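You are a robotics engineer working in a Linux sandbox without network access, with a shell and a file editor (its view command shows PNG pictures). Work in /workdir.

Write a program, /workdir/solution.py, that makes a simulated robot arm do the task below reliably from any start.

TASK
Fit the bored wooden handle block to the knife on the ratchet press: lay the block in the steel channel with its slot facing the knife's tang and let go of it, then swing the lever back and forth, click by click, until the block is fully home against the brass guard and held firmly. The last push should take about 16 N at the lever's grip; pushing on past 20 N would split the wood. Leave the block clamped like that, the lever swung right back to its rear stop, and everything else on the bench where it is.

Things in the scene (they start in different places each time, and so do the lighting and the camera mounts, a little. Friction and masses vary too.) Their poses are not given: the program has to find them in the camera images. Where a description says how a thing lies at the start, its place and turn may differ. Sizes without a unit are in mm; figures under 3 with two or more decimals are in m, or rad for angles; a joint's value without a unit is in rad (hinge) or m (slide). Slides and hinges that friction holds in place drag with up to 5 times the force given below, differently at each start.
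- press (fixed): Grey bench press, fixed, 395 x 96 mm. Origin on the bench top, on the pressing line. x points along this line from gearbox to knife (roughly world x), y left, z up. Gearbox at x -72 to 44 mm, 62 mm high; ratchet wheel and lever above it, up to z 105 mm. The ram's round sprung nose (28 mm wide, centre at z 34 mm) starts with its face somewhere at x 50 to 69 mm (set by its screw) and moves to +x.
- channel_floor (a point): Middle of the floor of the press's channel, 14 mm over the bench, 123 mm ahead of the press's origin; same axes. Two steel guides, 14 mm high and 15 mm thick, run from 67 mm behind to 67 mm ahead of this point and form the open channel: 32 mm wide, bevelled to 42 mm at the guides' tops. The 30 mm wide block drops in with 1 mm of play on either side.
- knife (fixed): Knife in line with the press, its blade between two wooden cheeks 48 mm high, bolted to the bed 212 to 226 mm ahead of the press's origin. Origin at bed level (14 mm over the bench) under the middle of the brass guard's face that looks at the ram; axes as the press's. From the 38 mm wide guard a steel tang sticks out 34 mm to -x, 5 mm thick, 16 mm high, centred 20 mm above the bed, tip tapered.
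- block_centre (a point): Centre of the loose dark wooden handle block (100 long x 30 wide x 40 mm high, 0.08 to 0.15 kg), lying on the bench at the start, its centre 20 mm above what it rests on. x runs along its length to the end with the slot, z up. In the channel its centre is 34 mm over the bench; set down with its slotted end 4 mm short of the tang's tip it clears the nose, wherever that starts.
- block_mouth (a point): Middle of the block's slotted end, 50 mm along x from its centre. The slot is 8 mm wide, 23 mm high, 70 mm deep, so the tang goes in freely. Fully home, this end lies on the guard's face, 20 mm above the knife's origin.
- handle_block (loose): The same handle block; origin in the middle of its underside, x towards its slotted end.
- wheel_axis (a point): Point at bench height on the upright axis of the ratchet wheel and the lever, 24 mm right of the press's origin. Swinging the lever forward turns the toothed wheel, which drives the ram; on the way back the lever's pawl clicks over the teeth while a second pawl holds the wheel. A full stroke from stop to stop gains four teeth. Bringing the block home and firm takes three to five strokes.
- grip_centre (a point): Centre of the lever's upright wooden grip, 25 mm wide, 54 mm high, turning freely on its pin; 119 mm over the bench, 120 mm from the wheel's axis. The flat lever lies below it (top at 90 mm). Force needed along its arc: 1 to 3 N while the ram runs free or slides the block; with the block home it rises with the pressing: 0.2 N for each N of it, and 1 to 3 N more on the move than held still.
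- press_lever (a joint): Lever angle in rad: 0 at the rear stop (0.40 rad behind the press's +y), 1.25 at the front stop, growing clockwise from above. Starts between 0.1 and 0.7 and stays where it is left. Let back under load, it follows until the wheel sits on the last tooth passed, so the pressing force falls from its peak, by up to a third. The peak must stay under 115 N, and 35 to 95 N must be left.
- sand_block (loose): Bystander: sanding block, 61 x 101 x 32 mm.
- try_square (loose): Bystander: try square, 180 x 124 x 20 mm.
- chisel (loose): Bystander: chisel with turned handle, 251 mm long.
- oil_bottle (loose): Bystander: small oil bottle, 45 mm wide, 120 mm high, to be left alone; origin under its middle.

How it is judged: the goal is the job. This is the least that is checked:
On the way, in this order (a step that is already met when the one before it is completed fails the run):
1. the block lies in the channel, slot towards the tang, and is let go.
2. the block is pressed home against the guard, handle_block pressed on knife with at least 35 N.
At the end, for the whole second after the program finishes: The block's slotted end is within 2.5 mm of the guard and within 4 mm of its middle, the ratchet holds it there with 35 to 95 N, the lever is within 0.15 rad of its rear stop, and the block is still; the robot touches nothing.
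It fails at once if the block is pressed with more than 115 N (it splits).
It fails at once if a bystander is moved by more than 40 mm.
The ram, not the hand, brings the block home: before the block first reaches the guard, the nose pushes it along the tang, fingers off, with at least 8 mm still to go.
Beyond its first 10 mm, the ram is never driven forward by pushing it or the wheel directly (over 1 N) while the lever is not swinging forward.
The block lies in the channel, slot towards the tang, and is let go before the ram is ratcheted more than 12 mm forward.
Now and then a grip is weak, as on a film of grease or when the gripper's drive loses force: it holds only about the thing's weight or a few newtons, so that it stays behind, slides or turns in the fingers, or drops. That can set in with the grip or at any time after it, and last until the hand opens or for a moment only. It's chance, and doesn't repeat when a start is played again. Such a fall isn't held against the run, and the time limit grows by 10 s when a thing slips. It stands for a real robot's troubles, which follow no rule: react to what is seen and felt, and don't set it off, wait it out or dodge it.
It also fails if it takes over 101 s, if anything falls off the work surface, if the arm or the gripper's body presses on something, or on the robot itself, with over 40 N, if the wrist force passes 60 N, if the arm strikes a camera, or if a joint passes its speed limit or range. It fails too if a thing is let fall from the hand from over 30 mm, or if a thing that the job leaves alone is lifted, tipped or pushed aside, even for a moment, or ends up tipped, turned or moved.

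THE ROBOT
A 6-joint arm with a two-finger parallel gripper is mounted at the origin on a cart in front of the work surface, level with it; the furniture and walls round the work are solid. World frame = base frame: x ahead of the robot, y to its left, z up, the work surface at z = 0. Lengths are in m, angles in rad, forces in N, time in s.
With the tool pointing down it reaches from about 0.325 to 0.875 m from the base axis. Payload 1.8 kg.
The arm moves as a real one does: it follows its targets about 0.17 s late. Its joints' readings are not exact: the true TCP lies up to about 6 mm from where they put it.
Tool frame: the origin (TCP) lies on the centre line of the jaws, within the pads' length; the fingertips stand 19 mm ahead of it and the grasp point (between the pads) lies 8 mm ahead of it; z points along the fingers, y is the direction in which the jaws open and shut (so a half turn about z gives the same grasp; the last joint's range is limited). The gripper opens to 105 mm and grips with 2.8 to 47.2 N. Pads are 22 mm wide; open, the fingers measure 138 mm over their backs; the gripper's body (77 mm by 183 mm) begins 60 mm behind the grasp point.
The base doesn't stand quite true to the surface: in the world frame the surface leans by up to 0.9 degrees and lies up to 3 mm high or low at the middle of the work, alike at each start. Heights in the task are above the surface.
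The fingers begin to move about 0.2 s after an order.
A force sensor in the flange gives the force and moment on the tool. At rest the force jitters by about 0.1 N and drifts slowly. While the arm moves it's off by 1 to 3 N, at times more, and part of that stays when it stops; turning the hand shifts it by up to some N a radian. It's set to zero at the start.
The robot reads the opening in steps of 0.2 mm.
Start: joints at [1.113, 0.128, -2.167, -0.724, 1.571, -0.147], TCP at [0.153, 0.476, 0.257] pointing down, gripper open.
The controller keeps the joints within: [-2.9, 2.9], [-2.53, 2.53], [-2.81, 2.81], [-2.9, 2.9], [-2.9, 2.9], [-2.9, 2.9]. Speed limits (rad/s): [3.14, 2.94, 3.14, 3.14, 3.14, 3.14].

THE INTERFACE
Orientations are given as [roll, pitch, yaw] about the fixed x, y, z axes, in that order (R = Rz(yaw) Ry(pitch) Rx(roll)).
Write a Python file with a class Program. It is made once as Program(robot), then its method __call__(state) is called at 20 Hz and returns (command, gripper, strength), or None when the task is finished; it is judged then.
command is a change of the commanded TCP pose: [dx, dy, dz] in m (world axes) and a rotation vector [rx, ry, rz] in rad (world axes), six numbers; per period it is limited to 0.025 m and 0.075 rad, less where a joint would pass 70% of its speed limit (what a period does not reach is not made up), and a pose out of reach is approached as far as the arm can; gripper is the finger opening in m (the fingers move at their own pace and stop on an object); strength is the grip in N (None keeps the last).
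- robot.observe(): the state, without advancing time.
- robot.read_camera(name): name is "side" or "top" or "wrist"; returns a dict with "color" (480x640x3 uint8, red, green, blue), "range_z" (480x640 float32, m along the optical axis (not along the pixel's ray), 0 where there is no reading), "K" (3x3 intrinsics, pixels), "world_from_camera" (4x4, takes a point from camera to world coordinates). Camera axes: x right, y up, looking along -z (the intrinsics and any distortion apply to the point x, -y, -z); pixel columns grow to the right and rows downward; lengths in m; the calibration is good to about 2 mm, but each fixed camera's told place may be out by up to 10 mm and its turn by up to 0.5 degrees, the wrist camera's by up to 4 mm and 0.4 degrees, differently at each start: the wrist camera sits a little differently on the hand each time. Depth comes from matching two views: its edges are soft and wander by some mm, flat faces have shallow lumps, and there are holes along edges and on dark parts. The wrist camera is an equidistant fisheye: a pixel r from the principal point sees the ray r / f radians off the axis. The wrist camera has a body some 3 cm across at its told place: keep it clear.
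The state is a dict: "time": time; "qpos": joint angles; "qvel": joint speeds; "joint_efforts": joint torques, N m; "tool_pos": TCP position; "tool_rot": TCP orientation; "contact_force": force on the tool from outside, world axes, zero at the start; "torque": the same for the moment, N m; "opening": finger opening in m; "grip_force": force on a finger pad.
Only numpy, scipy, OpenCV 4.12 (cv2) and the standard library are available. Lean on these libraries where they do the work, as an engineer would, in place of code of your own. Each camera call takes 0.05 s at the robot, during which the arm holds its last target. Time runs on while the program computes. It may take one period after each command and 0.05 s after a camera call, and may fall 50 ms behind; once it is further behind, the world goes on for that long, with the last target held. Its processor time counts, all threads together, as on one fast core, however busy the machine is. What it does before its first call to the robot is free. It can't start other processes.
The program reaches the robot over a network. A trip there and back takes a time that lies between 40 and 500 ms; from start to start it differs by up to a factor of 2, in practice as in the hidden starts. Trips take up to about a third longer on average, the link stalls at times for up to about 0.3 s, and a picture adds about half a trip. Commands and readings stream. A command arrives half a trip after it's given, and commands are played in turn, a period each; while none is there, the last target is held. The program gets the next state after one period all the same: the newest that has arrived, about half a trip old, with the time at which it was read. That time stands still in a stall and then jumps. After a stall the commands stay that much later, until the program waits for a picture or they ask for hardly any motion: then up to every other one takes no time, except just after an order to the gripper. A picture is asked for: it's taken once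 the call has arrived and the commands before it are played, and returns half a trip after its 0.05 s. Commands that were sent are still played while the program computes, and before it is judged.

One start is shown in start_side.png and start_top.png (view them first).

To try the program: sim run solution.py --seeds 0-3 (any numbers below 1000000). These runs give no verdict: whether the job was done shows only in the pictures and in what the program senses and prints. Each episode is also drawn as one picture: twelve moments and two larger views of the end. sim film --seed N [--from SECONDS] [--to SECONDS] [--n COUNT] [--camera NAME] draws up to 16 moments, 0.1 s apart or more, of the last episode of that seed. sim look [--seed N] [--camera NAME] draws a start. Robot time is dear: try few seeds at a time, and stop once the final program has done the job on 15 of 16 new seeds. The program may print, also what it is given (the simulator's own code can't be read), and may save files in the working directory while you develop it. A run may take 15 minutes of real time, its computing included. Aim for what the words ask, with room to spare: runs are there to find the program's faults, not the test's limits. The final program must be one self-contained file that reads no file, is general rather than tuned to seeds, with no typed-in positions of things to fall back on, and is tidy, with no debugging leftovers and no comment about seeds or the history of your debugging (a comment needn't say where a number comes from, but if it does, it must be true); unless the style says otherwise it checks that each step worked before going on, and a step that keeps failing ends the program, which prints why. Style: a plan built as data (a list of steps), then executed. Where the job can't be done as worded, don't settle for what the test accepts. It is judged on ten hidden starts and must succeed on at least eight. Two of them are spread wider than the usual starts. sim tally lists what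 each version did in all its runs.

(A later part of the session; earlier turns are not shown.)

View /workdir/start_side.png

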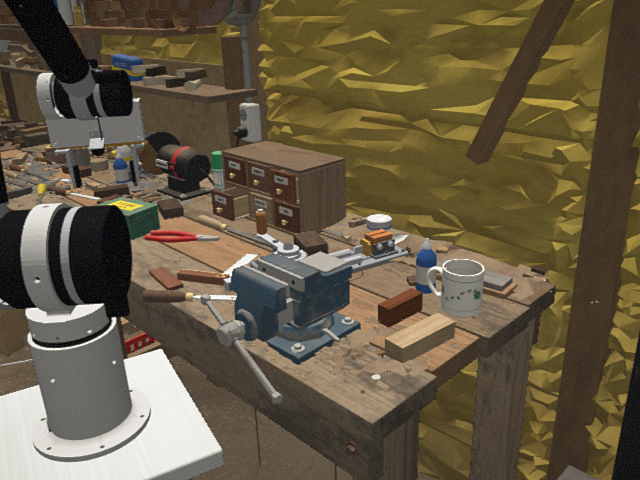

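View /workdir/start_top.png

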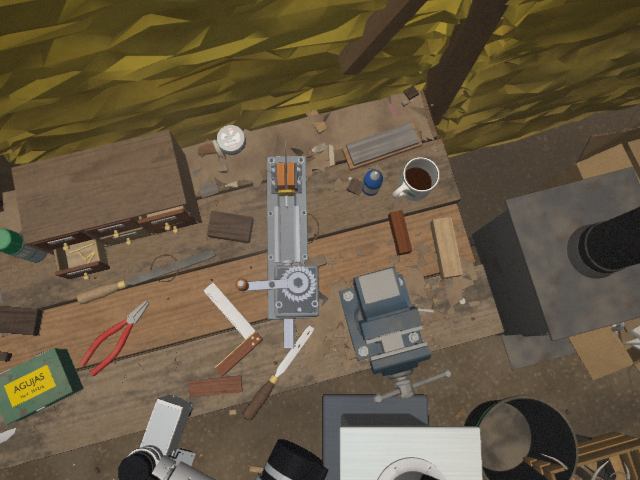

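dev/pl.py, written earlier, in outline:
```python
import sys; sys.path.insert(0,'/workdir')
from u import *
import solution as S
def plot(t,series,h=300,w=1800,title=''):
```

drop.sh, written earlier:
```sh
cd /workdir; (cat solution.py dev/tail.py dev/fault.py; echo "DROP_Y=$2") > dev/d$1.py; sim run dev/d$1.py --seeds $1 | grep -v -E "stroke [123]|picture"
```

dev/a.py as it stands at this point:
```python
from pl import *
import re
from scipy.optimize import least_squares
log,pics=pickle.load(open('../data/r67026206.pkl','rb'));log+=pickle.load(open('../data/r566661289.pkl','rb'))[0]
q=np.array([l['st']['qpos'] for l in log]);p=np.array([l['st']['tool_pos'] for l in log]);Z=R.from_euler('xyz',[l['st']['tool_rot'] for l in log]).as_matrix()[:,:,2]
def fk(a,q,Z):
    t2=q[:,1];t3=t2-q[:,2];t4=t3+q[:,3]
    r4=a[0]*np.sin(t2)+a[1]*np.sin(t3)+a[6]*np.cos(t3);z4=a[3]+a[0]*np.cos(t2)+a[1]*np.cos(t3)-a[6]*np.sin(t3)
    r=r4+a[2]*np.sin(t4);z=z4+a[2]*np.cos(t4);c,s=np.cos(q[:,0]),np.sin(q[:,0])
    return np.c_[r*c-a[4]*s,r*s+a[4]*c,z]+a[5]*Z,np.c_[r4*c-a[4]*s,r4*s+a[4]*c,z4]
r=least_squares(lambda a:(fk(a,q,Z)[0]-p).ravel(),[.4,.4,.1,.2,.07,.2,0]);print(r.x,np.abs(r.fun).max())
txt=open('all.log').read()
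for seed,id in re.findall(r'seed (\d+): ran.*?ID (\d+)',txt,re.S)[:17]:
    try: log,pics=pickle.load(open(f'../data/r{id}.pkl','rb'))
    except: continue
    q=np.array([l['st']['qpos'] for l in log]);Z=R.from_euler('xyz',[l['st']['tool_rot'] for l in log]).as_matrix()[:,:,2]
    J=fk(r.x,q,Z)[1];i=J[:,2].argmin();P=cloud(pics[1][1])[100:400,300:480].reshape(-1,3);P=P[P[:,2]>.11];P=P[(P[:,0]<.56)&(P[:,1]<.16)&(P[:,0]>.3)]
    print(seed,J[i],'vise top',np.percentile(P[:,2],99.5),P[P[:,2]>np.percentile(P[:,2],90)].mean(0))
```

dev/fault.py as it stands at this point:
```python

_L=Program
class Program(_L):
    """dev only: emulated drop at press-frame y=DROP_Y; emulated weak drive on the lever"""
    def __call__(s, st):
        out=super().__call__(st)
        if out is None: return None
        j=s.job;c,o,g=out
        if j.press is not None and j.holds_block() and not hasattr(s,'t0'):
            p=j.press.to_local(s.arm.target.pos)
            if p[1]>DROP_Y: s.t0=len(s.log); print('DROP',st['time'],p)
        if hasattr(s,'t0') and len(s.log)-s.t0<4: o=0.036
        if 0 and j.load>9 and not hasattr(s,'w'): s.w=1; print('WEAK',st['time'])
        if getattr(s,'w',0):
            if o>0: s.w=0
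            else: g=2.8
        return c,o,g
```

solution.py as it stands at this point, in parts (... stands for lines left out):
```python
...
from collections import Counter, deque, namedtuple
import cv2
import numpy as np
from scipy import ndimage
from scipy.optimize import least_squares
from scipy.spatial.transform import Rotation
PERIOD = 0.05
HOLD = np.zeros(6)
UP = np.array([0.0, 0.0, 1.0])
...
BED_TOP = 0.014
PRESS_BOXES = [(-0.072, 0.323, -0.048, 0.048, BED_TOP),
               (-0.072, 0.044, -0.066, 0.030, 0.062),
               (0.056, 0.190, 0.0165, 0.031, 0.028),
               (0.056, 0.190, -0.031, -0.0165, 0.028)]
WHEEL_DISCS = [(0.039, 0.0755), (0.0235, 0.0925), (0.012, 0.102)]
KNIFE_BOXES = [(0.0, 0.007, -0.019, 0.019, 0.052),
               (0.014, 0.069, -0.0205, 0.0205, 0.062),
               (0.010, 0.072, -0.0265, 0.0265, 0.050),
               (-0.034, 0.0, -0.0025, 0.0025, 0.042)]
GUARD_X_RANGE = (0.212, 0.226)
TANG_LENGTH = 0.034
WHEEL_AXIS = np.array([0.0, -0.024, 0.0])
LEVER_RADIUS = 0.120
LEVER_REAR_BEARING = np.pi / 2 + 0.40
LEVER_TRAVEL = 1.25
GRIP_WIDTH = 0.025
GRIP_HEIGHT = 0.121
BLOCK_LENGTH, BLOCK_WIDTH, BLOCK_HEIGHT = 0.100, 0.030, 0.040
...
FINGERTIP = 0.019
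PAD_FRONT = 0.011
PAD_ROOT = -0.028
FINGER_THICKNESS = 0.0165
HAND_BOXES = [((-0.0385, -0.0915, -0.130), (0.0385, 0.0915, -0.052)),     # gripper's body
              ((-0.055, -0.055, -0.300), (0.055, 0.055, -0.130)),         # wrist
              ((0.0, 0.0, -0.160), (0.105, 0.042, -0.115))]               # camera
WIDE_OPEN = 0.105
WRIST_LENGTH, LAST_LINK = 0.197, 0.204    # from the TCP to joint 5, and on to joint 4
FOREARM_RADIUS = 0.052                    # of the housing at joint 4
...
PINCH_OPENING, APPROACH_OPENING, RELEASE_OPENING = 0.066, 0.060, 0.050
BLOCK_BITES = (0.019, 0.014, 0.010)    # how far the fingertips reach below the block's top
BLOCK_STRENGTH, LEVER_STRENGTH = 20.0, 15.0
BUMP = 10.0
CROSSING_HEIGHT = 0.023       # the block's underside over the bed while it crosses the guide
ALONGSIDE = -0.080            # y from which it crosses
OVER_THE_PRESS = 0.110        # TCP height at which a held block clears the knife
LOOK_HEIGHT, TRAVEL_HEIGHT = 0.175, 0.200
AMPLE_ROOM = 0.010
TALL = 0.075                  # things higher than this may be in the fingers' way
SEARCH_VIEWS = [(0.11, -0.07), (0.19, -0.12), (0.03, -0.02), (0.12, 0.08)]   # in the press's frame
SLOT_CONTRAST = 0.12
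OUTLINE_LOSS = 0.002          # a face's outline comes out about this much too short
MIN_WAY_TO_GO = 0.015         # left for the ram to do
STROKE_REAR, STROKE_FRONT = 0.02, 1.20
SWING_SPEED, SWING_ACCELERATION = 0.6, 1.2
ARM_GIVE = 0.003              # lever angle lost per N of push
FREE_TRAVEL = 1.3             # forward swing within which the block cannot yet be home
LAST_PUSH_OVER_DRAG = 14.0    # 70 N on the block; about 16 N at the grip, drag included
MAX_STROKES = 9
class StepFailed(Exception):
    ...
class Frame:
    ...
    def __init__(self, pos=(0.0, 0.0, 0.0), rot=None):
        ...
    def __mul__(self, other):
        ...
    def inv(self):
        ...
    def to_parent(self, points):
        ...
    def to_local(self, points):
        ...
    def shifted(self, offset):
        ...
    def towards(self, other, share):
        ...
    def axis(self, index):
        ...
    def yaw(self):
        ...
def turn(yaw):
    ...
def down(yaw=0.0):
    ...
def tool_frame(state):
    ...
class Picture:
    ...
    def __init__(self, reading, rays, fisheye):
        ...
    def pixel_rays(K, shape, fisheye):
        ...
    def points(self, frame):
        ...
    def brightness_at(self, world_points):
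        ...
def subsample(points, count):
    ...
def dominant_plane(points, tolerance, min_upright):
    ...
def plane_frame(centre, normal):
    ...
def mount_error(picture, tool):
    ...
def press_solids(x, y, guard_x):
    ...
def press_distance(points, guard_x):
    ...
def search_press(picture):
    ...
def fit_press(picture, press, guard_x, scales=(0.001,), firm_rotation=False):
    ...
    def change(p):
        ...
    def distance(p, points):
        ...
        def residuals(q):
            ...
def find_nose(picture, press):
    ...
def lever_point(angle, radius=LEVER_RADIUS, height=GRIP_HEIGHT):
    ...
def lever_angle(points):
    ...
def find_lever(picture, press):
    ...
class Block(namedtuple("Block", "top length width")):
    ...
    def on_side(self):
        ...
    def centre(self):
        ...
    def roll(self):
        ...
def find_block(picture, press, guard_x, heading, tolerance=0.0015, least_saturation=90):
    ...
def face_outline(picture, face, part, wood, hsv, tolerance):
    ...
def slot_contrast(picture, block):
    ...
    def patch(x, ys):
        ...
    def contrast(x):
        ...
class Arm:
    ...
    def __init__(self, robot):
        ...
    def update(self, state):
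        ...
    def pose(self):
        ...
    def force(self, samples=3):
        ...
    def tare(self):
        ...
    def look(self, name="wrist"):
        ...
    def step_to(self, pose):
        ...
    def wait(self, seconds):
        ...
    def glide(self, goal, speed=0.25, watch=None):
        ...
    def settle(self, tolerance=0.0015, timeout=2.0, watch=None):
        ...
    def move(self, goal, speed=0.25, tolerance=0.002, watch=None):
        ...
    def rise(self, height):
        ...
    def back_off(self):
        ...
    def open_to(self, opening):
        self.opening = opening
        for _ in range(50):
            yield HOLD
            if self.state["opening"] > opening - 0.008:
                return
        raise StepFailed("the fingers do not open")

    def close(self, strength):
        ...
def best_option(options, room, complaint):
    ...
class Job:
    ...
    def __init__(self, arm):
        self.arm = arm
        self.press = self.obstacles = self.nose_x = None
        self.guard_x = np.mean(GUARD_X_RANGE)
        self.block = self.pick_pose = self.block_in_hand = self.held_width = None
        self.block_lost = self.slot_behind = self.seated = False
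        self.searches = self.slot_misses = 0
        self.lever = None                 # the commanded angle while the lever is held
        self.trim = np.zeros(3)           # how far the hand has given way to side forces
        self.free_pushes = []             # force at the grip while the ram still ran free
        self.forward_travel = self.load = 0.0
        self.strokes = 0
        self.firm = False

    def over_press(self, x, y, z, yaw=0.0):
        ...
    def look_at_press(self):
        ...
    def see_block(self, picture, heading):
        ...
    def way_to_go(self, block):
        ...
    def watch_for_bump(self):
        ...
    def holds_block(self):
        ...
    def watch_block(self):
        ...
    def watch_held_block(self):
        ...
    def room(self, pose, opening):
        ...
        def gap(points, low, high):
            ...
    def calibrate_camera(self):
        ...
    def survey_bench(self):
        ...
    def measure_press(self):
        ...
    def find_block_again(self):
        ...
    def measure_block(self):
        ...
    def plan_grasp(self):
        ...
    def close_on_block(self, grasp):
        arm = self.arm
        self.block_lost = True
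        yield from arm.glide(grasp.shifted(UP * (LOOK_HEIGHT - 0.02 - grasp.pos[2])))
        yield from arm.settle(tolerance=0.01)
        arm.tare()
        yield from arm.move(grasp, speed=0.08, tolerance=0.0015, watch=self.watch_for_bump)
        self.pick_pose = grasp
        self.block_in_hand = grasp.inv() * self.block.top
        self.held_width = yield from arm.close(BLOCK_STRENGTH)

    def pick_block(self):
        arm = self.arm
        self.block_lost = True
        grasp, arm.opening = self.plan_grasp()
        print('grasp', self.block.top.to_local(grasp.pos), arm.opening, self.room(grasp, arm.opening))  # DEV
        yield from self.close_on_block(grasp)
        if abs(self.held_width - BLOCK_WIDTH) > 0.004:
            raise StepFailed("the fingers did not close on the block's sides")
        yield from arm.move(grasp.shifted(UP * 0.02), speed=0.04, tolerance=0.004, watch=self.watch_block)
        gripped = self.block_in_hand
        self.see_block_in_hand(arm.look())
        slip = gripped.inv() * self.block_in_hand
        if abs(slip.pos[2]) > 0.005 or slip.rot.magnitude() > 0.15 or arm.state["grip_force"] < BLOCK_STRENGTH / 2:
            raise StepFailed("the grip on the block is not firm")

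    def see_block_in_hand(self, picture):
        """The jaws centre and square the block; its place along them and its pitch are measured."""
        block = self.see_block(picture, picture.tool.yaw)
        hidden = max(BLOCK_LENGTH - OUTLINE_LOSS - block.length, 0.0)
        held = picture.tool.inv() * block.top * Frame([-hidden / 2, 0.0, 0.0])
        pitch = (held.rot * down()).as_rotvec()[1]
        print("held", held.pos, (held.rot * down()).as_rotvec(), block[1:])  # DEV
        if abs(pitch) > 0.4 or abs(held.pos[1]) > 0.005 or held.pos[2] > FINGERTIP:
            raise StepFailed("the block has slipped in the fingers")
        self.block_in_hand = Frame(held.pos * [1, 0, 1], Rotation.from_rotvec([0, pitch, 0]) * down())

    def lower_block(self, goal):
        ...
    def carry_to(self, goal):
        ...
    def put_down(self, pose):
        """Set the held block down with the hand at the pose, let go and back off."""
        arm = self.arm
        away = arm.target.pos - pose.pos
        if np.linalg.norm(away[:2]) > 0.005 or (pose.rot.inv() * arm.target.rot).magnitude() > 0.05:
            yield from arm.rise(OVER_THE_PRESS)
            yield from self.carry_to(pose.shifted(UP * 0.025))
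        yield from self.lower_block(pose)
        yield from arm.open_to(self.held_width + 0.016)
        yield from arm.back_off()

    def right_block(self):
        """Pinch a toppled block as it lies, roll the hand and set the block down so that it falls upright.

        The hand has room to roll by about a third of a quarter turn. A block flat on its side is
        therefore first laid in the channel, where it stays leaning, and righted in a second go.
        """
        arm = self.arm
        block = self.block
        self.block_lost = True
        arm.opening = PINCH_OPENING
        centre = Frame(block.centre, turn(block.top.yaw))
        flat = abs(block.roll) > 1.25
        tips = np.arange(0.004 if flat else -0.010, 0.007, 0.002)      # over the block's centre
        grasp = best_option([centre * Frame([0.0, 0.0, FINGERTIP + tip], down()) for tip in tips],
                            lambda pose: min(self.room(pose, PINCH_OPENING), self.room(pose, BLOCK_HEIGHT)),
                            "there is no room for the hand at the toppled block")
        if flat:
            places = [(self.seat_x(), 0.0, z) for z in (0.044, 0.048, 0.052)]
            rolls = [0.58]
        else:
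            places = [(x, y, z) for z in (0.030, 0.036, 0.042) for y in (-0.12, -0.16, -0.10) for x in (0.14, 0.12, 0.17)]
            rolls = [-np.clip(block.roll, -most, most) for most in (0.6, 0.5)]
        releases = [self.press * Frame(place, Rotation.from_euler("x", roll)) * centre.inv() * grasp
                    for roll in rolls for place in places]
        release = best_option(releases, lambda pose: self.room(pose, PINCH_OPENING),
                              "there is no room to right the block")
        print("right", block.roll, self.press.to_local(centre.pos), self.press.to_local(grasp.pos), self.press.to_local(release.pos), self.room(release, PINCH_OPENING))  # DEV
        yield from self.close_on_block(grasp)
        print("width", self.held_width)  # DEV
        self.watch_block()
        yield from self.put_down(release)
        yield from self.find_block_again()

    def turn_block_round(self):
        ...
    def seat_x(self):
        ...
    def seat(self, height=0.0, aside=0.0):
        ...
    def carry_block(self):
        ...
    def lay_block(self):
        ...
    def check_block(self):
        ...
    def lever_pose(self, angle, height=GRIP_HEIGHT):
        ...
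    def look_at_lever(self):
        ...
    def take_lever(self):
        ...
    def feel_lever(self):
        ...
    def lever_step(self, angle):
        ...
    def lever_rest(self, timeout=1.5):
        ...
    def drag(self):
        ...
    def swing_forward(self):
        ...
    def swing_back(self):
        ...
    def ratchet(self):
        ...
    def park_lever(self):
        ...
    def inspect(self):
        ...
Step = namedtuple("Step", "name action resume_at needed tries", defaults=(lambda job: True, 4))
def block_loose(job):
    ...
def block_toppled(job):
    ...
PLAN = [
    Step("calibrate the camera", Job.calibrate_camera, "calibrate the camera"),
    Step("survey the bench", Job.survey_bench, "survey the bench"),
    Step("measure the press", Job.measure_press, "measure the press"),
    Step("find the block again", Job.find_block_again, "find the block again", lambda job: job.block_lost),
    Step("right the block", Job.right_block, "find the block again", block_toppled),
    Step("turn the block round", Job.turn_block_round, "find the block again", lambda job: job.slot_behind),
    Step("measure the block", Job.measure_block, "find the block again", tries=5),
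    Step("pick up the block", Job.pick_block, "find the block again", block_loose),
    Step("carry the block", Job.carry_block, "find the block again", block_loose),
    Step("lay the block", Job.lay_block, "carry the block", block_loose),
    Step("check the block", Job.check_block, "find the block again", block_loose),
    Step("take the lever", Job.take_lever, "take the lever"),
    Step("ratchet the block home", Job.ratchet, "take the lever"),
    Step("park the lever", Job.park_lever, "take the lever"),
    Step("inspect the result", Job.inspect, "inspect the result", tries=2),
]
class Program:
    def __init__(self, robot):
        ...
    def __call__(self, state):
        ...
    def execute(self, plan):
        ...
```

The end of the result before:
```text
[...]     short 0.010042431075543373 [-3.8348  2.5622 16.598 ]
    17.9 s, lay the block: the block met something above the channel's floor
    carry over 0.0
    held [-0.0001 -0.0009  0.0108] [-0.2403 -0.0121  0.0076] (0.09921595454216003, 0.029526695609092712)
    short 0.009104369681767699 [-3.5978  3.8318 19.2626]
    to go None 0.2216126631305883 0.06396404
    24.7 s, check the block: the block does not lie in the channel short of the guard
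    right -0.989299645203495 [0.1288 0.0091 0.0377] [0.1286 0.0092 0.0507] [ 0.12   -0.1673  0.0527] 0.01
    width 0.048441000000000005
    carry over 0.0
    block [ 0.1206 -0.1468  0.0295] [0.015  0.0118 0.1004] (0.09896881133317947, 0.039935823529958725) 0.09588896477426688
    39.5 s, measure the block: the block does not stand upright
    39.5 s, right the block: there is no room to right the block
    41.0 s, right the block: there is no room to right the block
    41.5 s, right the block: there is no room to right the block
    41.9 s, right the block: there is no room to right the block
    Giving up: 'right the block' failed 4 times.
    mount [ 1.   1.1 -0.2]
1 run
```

```bash
cd /workdir; sim film --seed 8 --from 29.5 --to 37 --n 16 --camera wrist; cd dev; cat > a.py <<'E'
from pl import *
d=load('360266633',29,37)
print(np.c_[d['t'],d['op']*1e3,d['gf'],d['pos'][:,2]*1e3,d['F']][::4].round(1))
log,pics=pickle.load(open('../data/r257647260.pkl','rb'))
class A: 
    def look(s,n): c=pics[1][1];return S.Picture(c,S.Picture.pixel_rays(c['K'],(480,640),False),False)
j=S.Job(A());list(j.survey_bench());j.press=S.Frame(log[100]['press'][0],R.from_rotvec(log[100]['press'][1]))
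g=j.press*S.Frame([.2157,-.1787,.0406],S.down(.447-j.press.yaw))
print(j.room(g,.06));p=(j.press.inv()*g).to_local(j.obstacles)
for lo,hi in S.HAND_BOXES:
    G=np.max(np.maximum(np.subtract(lo,p),np.subtract(p,hi)),axis=1);i=np.argsort(G)[2];print(G[i],j.obstacles[i])
print(len(p),j.obstacles[:,2].max())
E
python3 a.py
```

View /workdir/pics/part_5_8.png

```text
picture: /workdir/pics/part_5_8.png
[[ 29.   65.9   0.   77.8   1.2  -0.5   0.5]
 [ 29.2  65.9   0.   57.1  -0.3  -0.5   0.3]
 [ 29.4  65.9   0.   46.7  -0.   -0.1   0.2]
 [ 29.6  65.9   0.   45.1  -0.1  -0.4   0.4]
 [ 29.8  65.9   0.   45.2  -0.1  -0.2   0.3]
 [ 30.   58.3   0.   46.2  -0.1  -0.4   0.2]
 [ 30.2  48.4  20.   46.4  -0.4  -2.1   1. ]
 [ 30.4  48.4  20.   46.2  -1.4  -4.2   5.4]
 [ 30.6  48.4  20.   46.2  -1.6  -4.5   5.3]
 [ 30.8  48.4  20.   60.9   0.1   0.2  -2.6]
 [ 31.   48.4  20.   95.8   0.8   0.3  -0.5]
 [ 31.2  48.4  20.  111.6  -0.2  -1.1  -1.2]
 [ 31.4  48.4  20.  108.4  -0.2   0.2  -1.5]
 [ 31.6  48.4  20.  108.4   1.1   0.5  -1.3]
 [ 31.8  48.4  20.  110.4   0.6  -0.4   0.4]
 [ 32.   48.4  20.  110.6   0.4  -3.   -0.5]
 [ 32.2  48.4  20.  109.7   0.7  -2.6  -0. ]
 [ 32.4  48.4  20.  110.1  -0.   -2.1  -0.5]
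 [ 32.6  48.4  20.  110.3  -0.3  -1.7  -0.4]
 [ 32.8  48.4  20.  109.8  -0.5  -2.1  -0.8]
 [ 33.   48.4  20.   93.9   0.5  -2.2   0.5]
 [ 33.2  48.4  20.   70.4  -0.2  -1.6  -0.9]
 [ 33.4  48.4  20.   70.8  -0.3  -0.5   0.5]
 [ 33.6  48.4  20.   70.9  -0.2  -0.3   0.5]
 [ 33.8  48.4  20.   71.3   0.2  -0.3   0.6]
 [ 34.   48.4  20.   65.2  -0.3  -0.4   0.4]
 [ 34.2  48.4  20.   59.7   0.   -0.3   0.7]
 [ 34.4  48.4  20.   56.3   0.    0.1   0.7]
 [ 34.6  48.4  20.   53.5  -0.4  -0.    0.2]
 [ 34.8  48.4  20.   50.2  -0.1  -0.    0.8]
 [ 35.   48.4  20.   47.6  -0.   -0.3   0.5]
 [ 35.3  48.4  20.   46.4   0.2  -0.1   0.8]
 [ 35.4  53.7   0.1  46.6  -0.2  -0.5   2.1]
 [ 35.6  64.3   0.   46.6  -0.1  -0.1   1.8]
 [ 35.8  64.5   0.   46.6   0.2  -0.4   2. ]
 [ 36.   64.5   0.   54.9  -0.2  -0.3   0.8]
 [ 36.2  64.5   0.   76.4   0.   -0.9   2.1]
 [ 36.4  64.5   0.   88.6  -0.4  -0.6   0.6]
 [ 36.6  64.5   0.  129.5  -0.9  -0.7   1.6]
 [ 36.8  64.5   0.  164.5  -0.8  -0.3   1.5]]
0.009659139072895055
0.009659139072895055 [ 0.2565 -0.2607  0.0829]
0.08765913907289506 [ 0.2565 -0.2607  0.0829]
0.07260299894809724 [ 0.2522 -0.2658  0.083 ]
9306 0.5230988779067993
```

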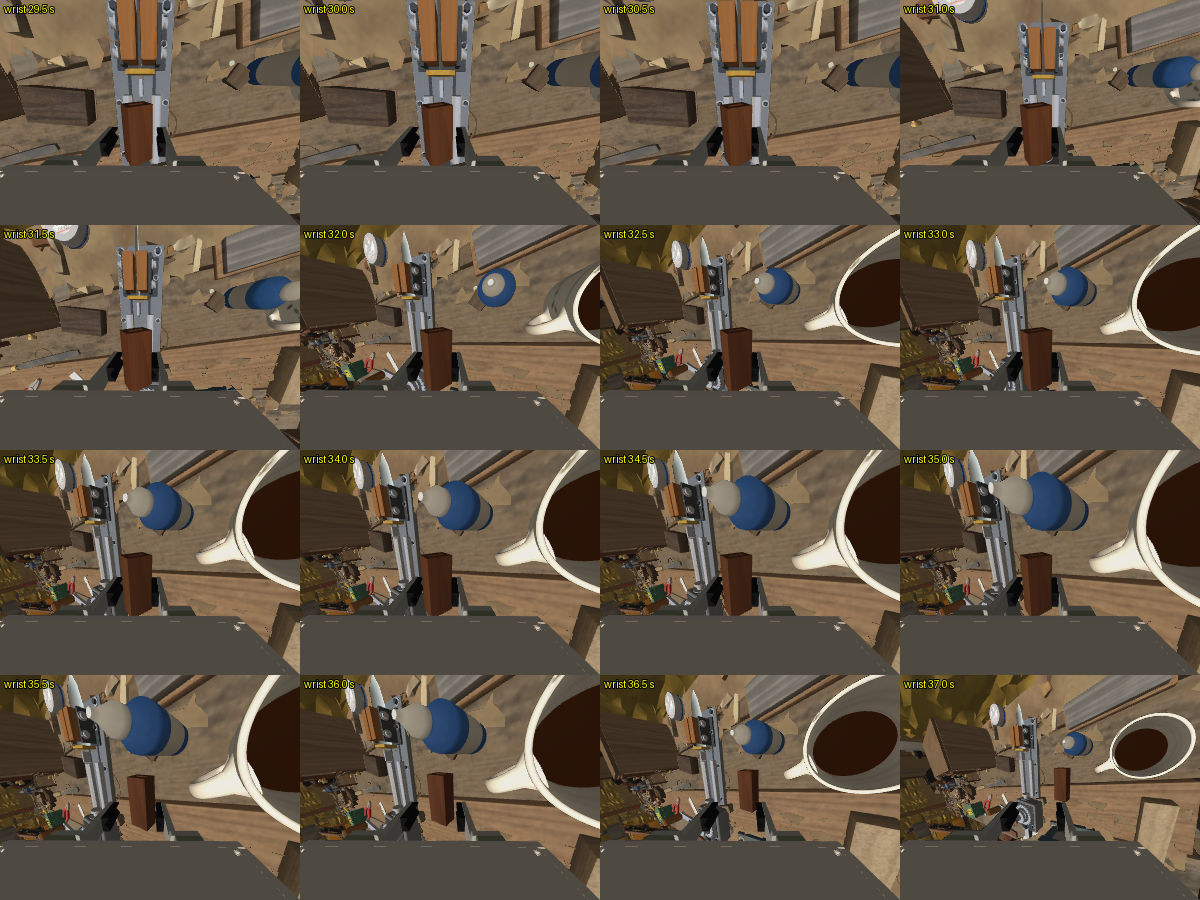

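```bash
cd /workdir/dev; cat > a.py <<'E'
from pl import *
import re,time
txt=open('all.log').read()
for seed,id in re.findall(r'seed (\d+): ran.*?ID (\d+)',txt,re.S)[:16]:
    log,pics=pickle.load(open(f'../data/r{id}.pkl','rb'))
    class A: 
        def look(s,n): c=pics[1][1];return S.Picture(c,S.Picture.pixel_rays(c['K'],(480,640),False),False)
    j=S.Job(A());list(j.survey_bench());j.press=S.Frame(log[100]['press'][0],R.from_rotvec(log[100]['press'][1]))
    H=S.Frame([0,0,.013],S.down());o=[]
    for roll in (.62,-.62):
        best=max(((round(j.room(j.press*S.Frame([x,y,z],S.turn(yaw)*R.from_euler('x',roll))*H,.064)*1e3),-z,-abs(yaw),x,y,yaw) for z in (.032,) for x in (.12,.15,.18) for y in(-.11,-.14,-.17) for yaw in (0,.4,-.4,.8,-.8)))
        o.append(best)
    H=S.Frame([0,0,.023],S.down())
    for roll in (.55,-.55):
        o.append([round(j.room(j.press*S.Frame([.128,0,z],R.from_euler('x',roll))*H,.052)*1e3) for z in (.042,.046,.05,.054)])
    print(seed,o)
E
python3 a.py
```

```text
0 [(-4, -0.032, -0.4, 0.15, -0.11, 0.4), (-4, -0.032, 0, 0.18, -0.11, 0), [-27, -23, -19, -15], [1, 10, 10, 10]]
1 [(-4, -0.032, 0, 0.15, -0.14, 0), (-4, -0.032, 0, 0.18, -0.11, 0), [-6, -2, 2, 6], [1, 10, 10, 10]]
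2 [(-4, -0.032, -0.4, 0.12, -0.11, 0.4), (-4, -0.032, 0, 0.18, -0.11, 0), [-14, -10, -6, -2], [1, 10, 10, 10]]
3 [(-4, -0.032, 0, 0.18, -0.17, 0), (-4, -0.032, 0, 0.18, -0.11, 0), [-14, -10, -6, -2], [1, 10, 10, 10]]
4 [(-4, -0.032, -0.4, 0.18, -0.11, 0.4), (-4, -0.032, 0, 0.18, -0.11, 0), [-28, -24, -20, -17], [1, 10, 10, 10]]
5 [(-4, -0.032, 0, 0.15, -0.14, 0), (-4, -0.032, 0, 0.18, -0.11, 0), [-8, -4, 0, 4], [1, 10, 10, 10]]
6 [(-4, -0.032, -0.4, 0.18, -0.11, 0.4), (-4, -0.032, 0, 0.18, -0.11, 0), [-30, -26, -22, -18], [1, 10, 10, 10]]
7 [(-4, -0.032, -0.4, 0.18, -0.11, 0.4), (-4, -0.032, 0, 0.18, -0.11, 0), [-24, -20, -16, -12], [1, 10, 10, 10]]
8 [(-4, -0.032, 0, 0.12, -0.17, 0), (-4, -0.032, 0, 0.18, -0.11, 0), [-8, -4, 0, 3], [1, 10, 10, 10]]
9 [(-4, -0.032, -0.4, 0.18, -0.11, 0.4), (-4, -0.032, 0, 0.18, -0.11, 0), [-31, -27, -23, -19], [1, 10, 10, 10]]
10 [(-4, -0.032, -0.4, 0.15, -0.11, 0.4), (-4, -0.032, 0, 0.18, -0.11, 0), [-21, -17, -13, -9], [1, 10, 10, 10]]
11 [(-4, -0.032, 0, 0.15, -0.17, 0), (-4, -0.032, 0, 0.18, -0.11, 0), [-11, -7, -3, 1], [1, 10, 10, 10]]
12 [(-4, -0.032, -0.4, 0.18, -0.14, 0.4), (-4, -0.032, 0, 0.18, -0.11, 0), [-34, -30, -27, -23], [1, 10, 10, 10]]
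13 [(-4, -0.032, -0.4, 0.12, -0.11, 0.4), (-4, -0.032, 0, 0.18, -0.11, 0), [-20, -16, -12, -8], [1, 10, 10, 10]]
14 [(-4, -0.032, 0, 0.12, -0.17, 0), (-4, -0.032, 0, 0.18, -0.11, 0), [-8, -4, 0, 4], [1, 10, 10, 10]]
15 [(-4, -0.032, 0, 0.15, -0.17, 0), (-4, -0.032, 0, 0.18, -0.11, 0), [-17, -13, -9, -5], [1, 10, 10, 10]]
```

```bash
cd /workdir; cat > dev/edit6.py <<'E'
s=open('/workdir/solution.py').read()
def rep(a,b):
    global s
    assert s.count(a)==1,(s.count(a),a)
    s=s.replace(a,b)
def between(a,b,new):
    global s
    i=s.index(a);j=s.index(b,i);s=s[:i]+new+s[j:]
between("        flat = abs(block.roll)",'        print("right"','''        flat = abs(block.roll) > 1.25
        deepest = 0.004 if flat else -0.004 if block.on_side else -0.010      # fingertips over the centre
        grasp = best_option([centre * Frame([0.0, 0.0, FINGERTIP + deepest + less], down())
                             for less in np.arange(5) * 0.0015],
                            lambda pose: min(self.room(pose, PINCH_OPENING), self.room(pose, BLOCK_HEIGHT)),
                            "there is no room for the hand at the toppled block")
        if flat:
            places = [Frame([self.seat_x(), 0.0, z]) for z in (0.044, 0.047, 0.050)]
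            roll = -0.55
        else:
            places = [Frame([x, y, z], turn(yaw)) for z in (0.031, 0.034) for yaw in (0.0, 0.4, -0.4, 0.8, -0.8)
                      for y in (-0.13, -0.16) for x in (0.14, 0.17, 0.12)]
            roll = -np.sign(block.roll) * np.clip(abs(block.roll) - 0.15, 0.0, 0.62)
        held = Frame(rot=Rotation.from_euler("x", roll)) * centre.inv() * grasp
        release = best_option([self.press * place * held for place in places],
                              lambda pose: self.room(pose, 0.056), "there is no room to right the block")
''')
rep("self.room(release, PINCH_OPENING))  # DEV","self.room(release, .056), release.yaw)  # DEV")
rep('''        yield from arm.open_to(self.held_width + 0.016)
''','''        yield from arm.open_to(arm.state["opening"] + 0.008)
''')
rep('''            if self.state["opening"] > opening - 0.008:''','''            if self.state["opening"] > opening - 0.003:''')
rep('''        pitch = (held.rot * down()).as_rotvec()[1]
''','''        roll, pitch, _ = (held.rot * down()).as_rotvec()
''')
rep("if abs(pitch) > 0.4 or abs(held.pos[1])","if abs(roll) > 0.08 or abs(pitch) > 0.4 or abs(held.pos[1])")
rep("AMPLE_ROOM = 0.010","AMPLE_ROOM = 0.008")
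rep('''        self.held_width = yield from arm.close(BLOCK_STRENGTH)
''','''        return (yield from arm.close(BLOCK_STRENGTH))
''')
rep('''        yield from self.close_on_block(grasp)
        if abs(self.held_width - BLOCK_WIDTH)''','''        width = yield from self.close_on_block(grasp)
        if abs(width - BLOCK_WIDTH)''')
rep('''        print("width", self.held_width)  # DEV\n''','''        print("width", arm.state["opening"])  # DEV\n''')
rep(" = self.held_width = None"," = None")
open('/workdir/solution.py','w').write(s)
E
python3 dev/edit6.py; sed -i 's/-s.t0<4: o=0.036/-s.t0<6: o=0.036/' dev/fault.py
bash dev/drop.sh 7 -0.02;  bash dev/drop.sh 8 -0.05
```

```text
seed 7: stopped at 24.69 s: the arm or the gripper's body pressed on something with over 40 N (gripper body/arm wrist3 on mug_c11) (24.69 s, 0.26 s of it while the program computed)
  peaks (forces smoothed over 0.04 s; joint_speed as a share of its limit): {'wrist_N': 41.13, 'joint_speed': 0.48}
  printed:
    ID 473126060
    block [ 0.1917 -0.2279  0.0392] [0.008  0.0086 0.62  ] (0.09930664300918579, 0.02993495762348175) 0.561917781612749
    grasp [0. 0. 0.] 0.06 0.008
    held [ 0.0001 -0.      0.0006] [-0.0037  0.0048 -0.0003] (0.09965784847736359, 0.030214399099349976)
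    carry over 0.0
    DROP 11.7917 [ 0.1277 -0.0151  0.0776]
    12.7 s, lay the block: the block is not between the fingers
    carry over 0.0
    13.2 s, carry the block: the block is not between the fingers
    right -1.1476067665466818 [0.126  0.0021 0.0357] [0.1257 0.0022 0.0507] [ 0.1463 -0.1661  0.0462] 0.008 0.7652955701176817
    width 0.04623
    carry over 0.0
1 run
seed 8: stopped at 24.84 s: the arm or the gripper's body pressed on something with over 40 N (gripper body/arm wrist3 on mug_c11) (24.84 s, 0.27 s of it while the program computed)
  peaks (forces smoothed over 0.04 s; joint_speed as a share of its limit): {'wrist_N': 40.42, 'joint_speed': 0.43}
  printed:
    ID 506938339
    block [ 0.0808 -0.2302  0.0391] [ 0.0059  0.0109 -0.0972] (0.09880775958299637, 0.03022116795182228) 0.5771202349384236
    grasp [0. 0. 0.] 0.06 0.008
    held [-0.0005  0.      0.001 ] [-0.0036 -0.0008  0.0017] (0.09892433881759644, 0.029904497787356377)
    carry over 0.0
    DROP 12.4 [ 0.1283 -0.0466  0.078 ]
    13.2 s, lay the block: the block is not between the fingers
    carry over 0.0
    13.7 s, carry the block: the block is not between the fingers
    right -1.049210396156215 [0.1288 0.0069 0.0369] [0.1286 0.0071 0.0519] [ 0.1234 -0.138   0.0462] 0.004163485653860238 0.47450843867948234
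    width 0.047436
    carry over 0.0
1 run
```

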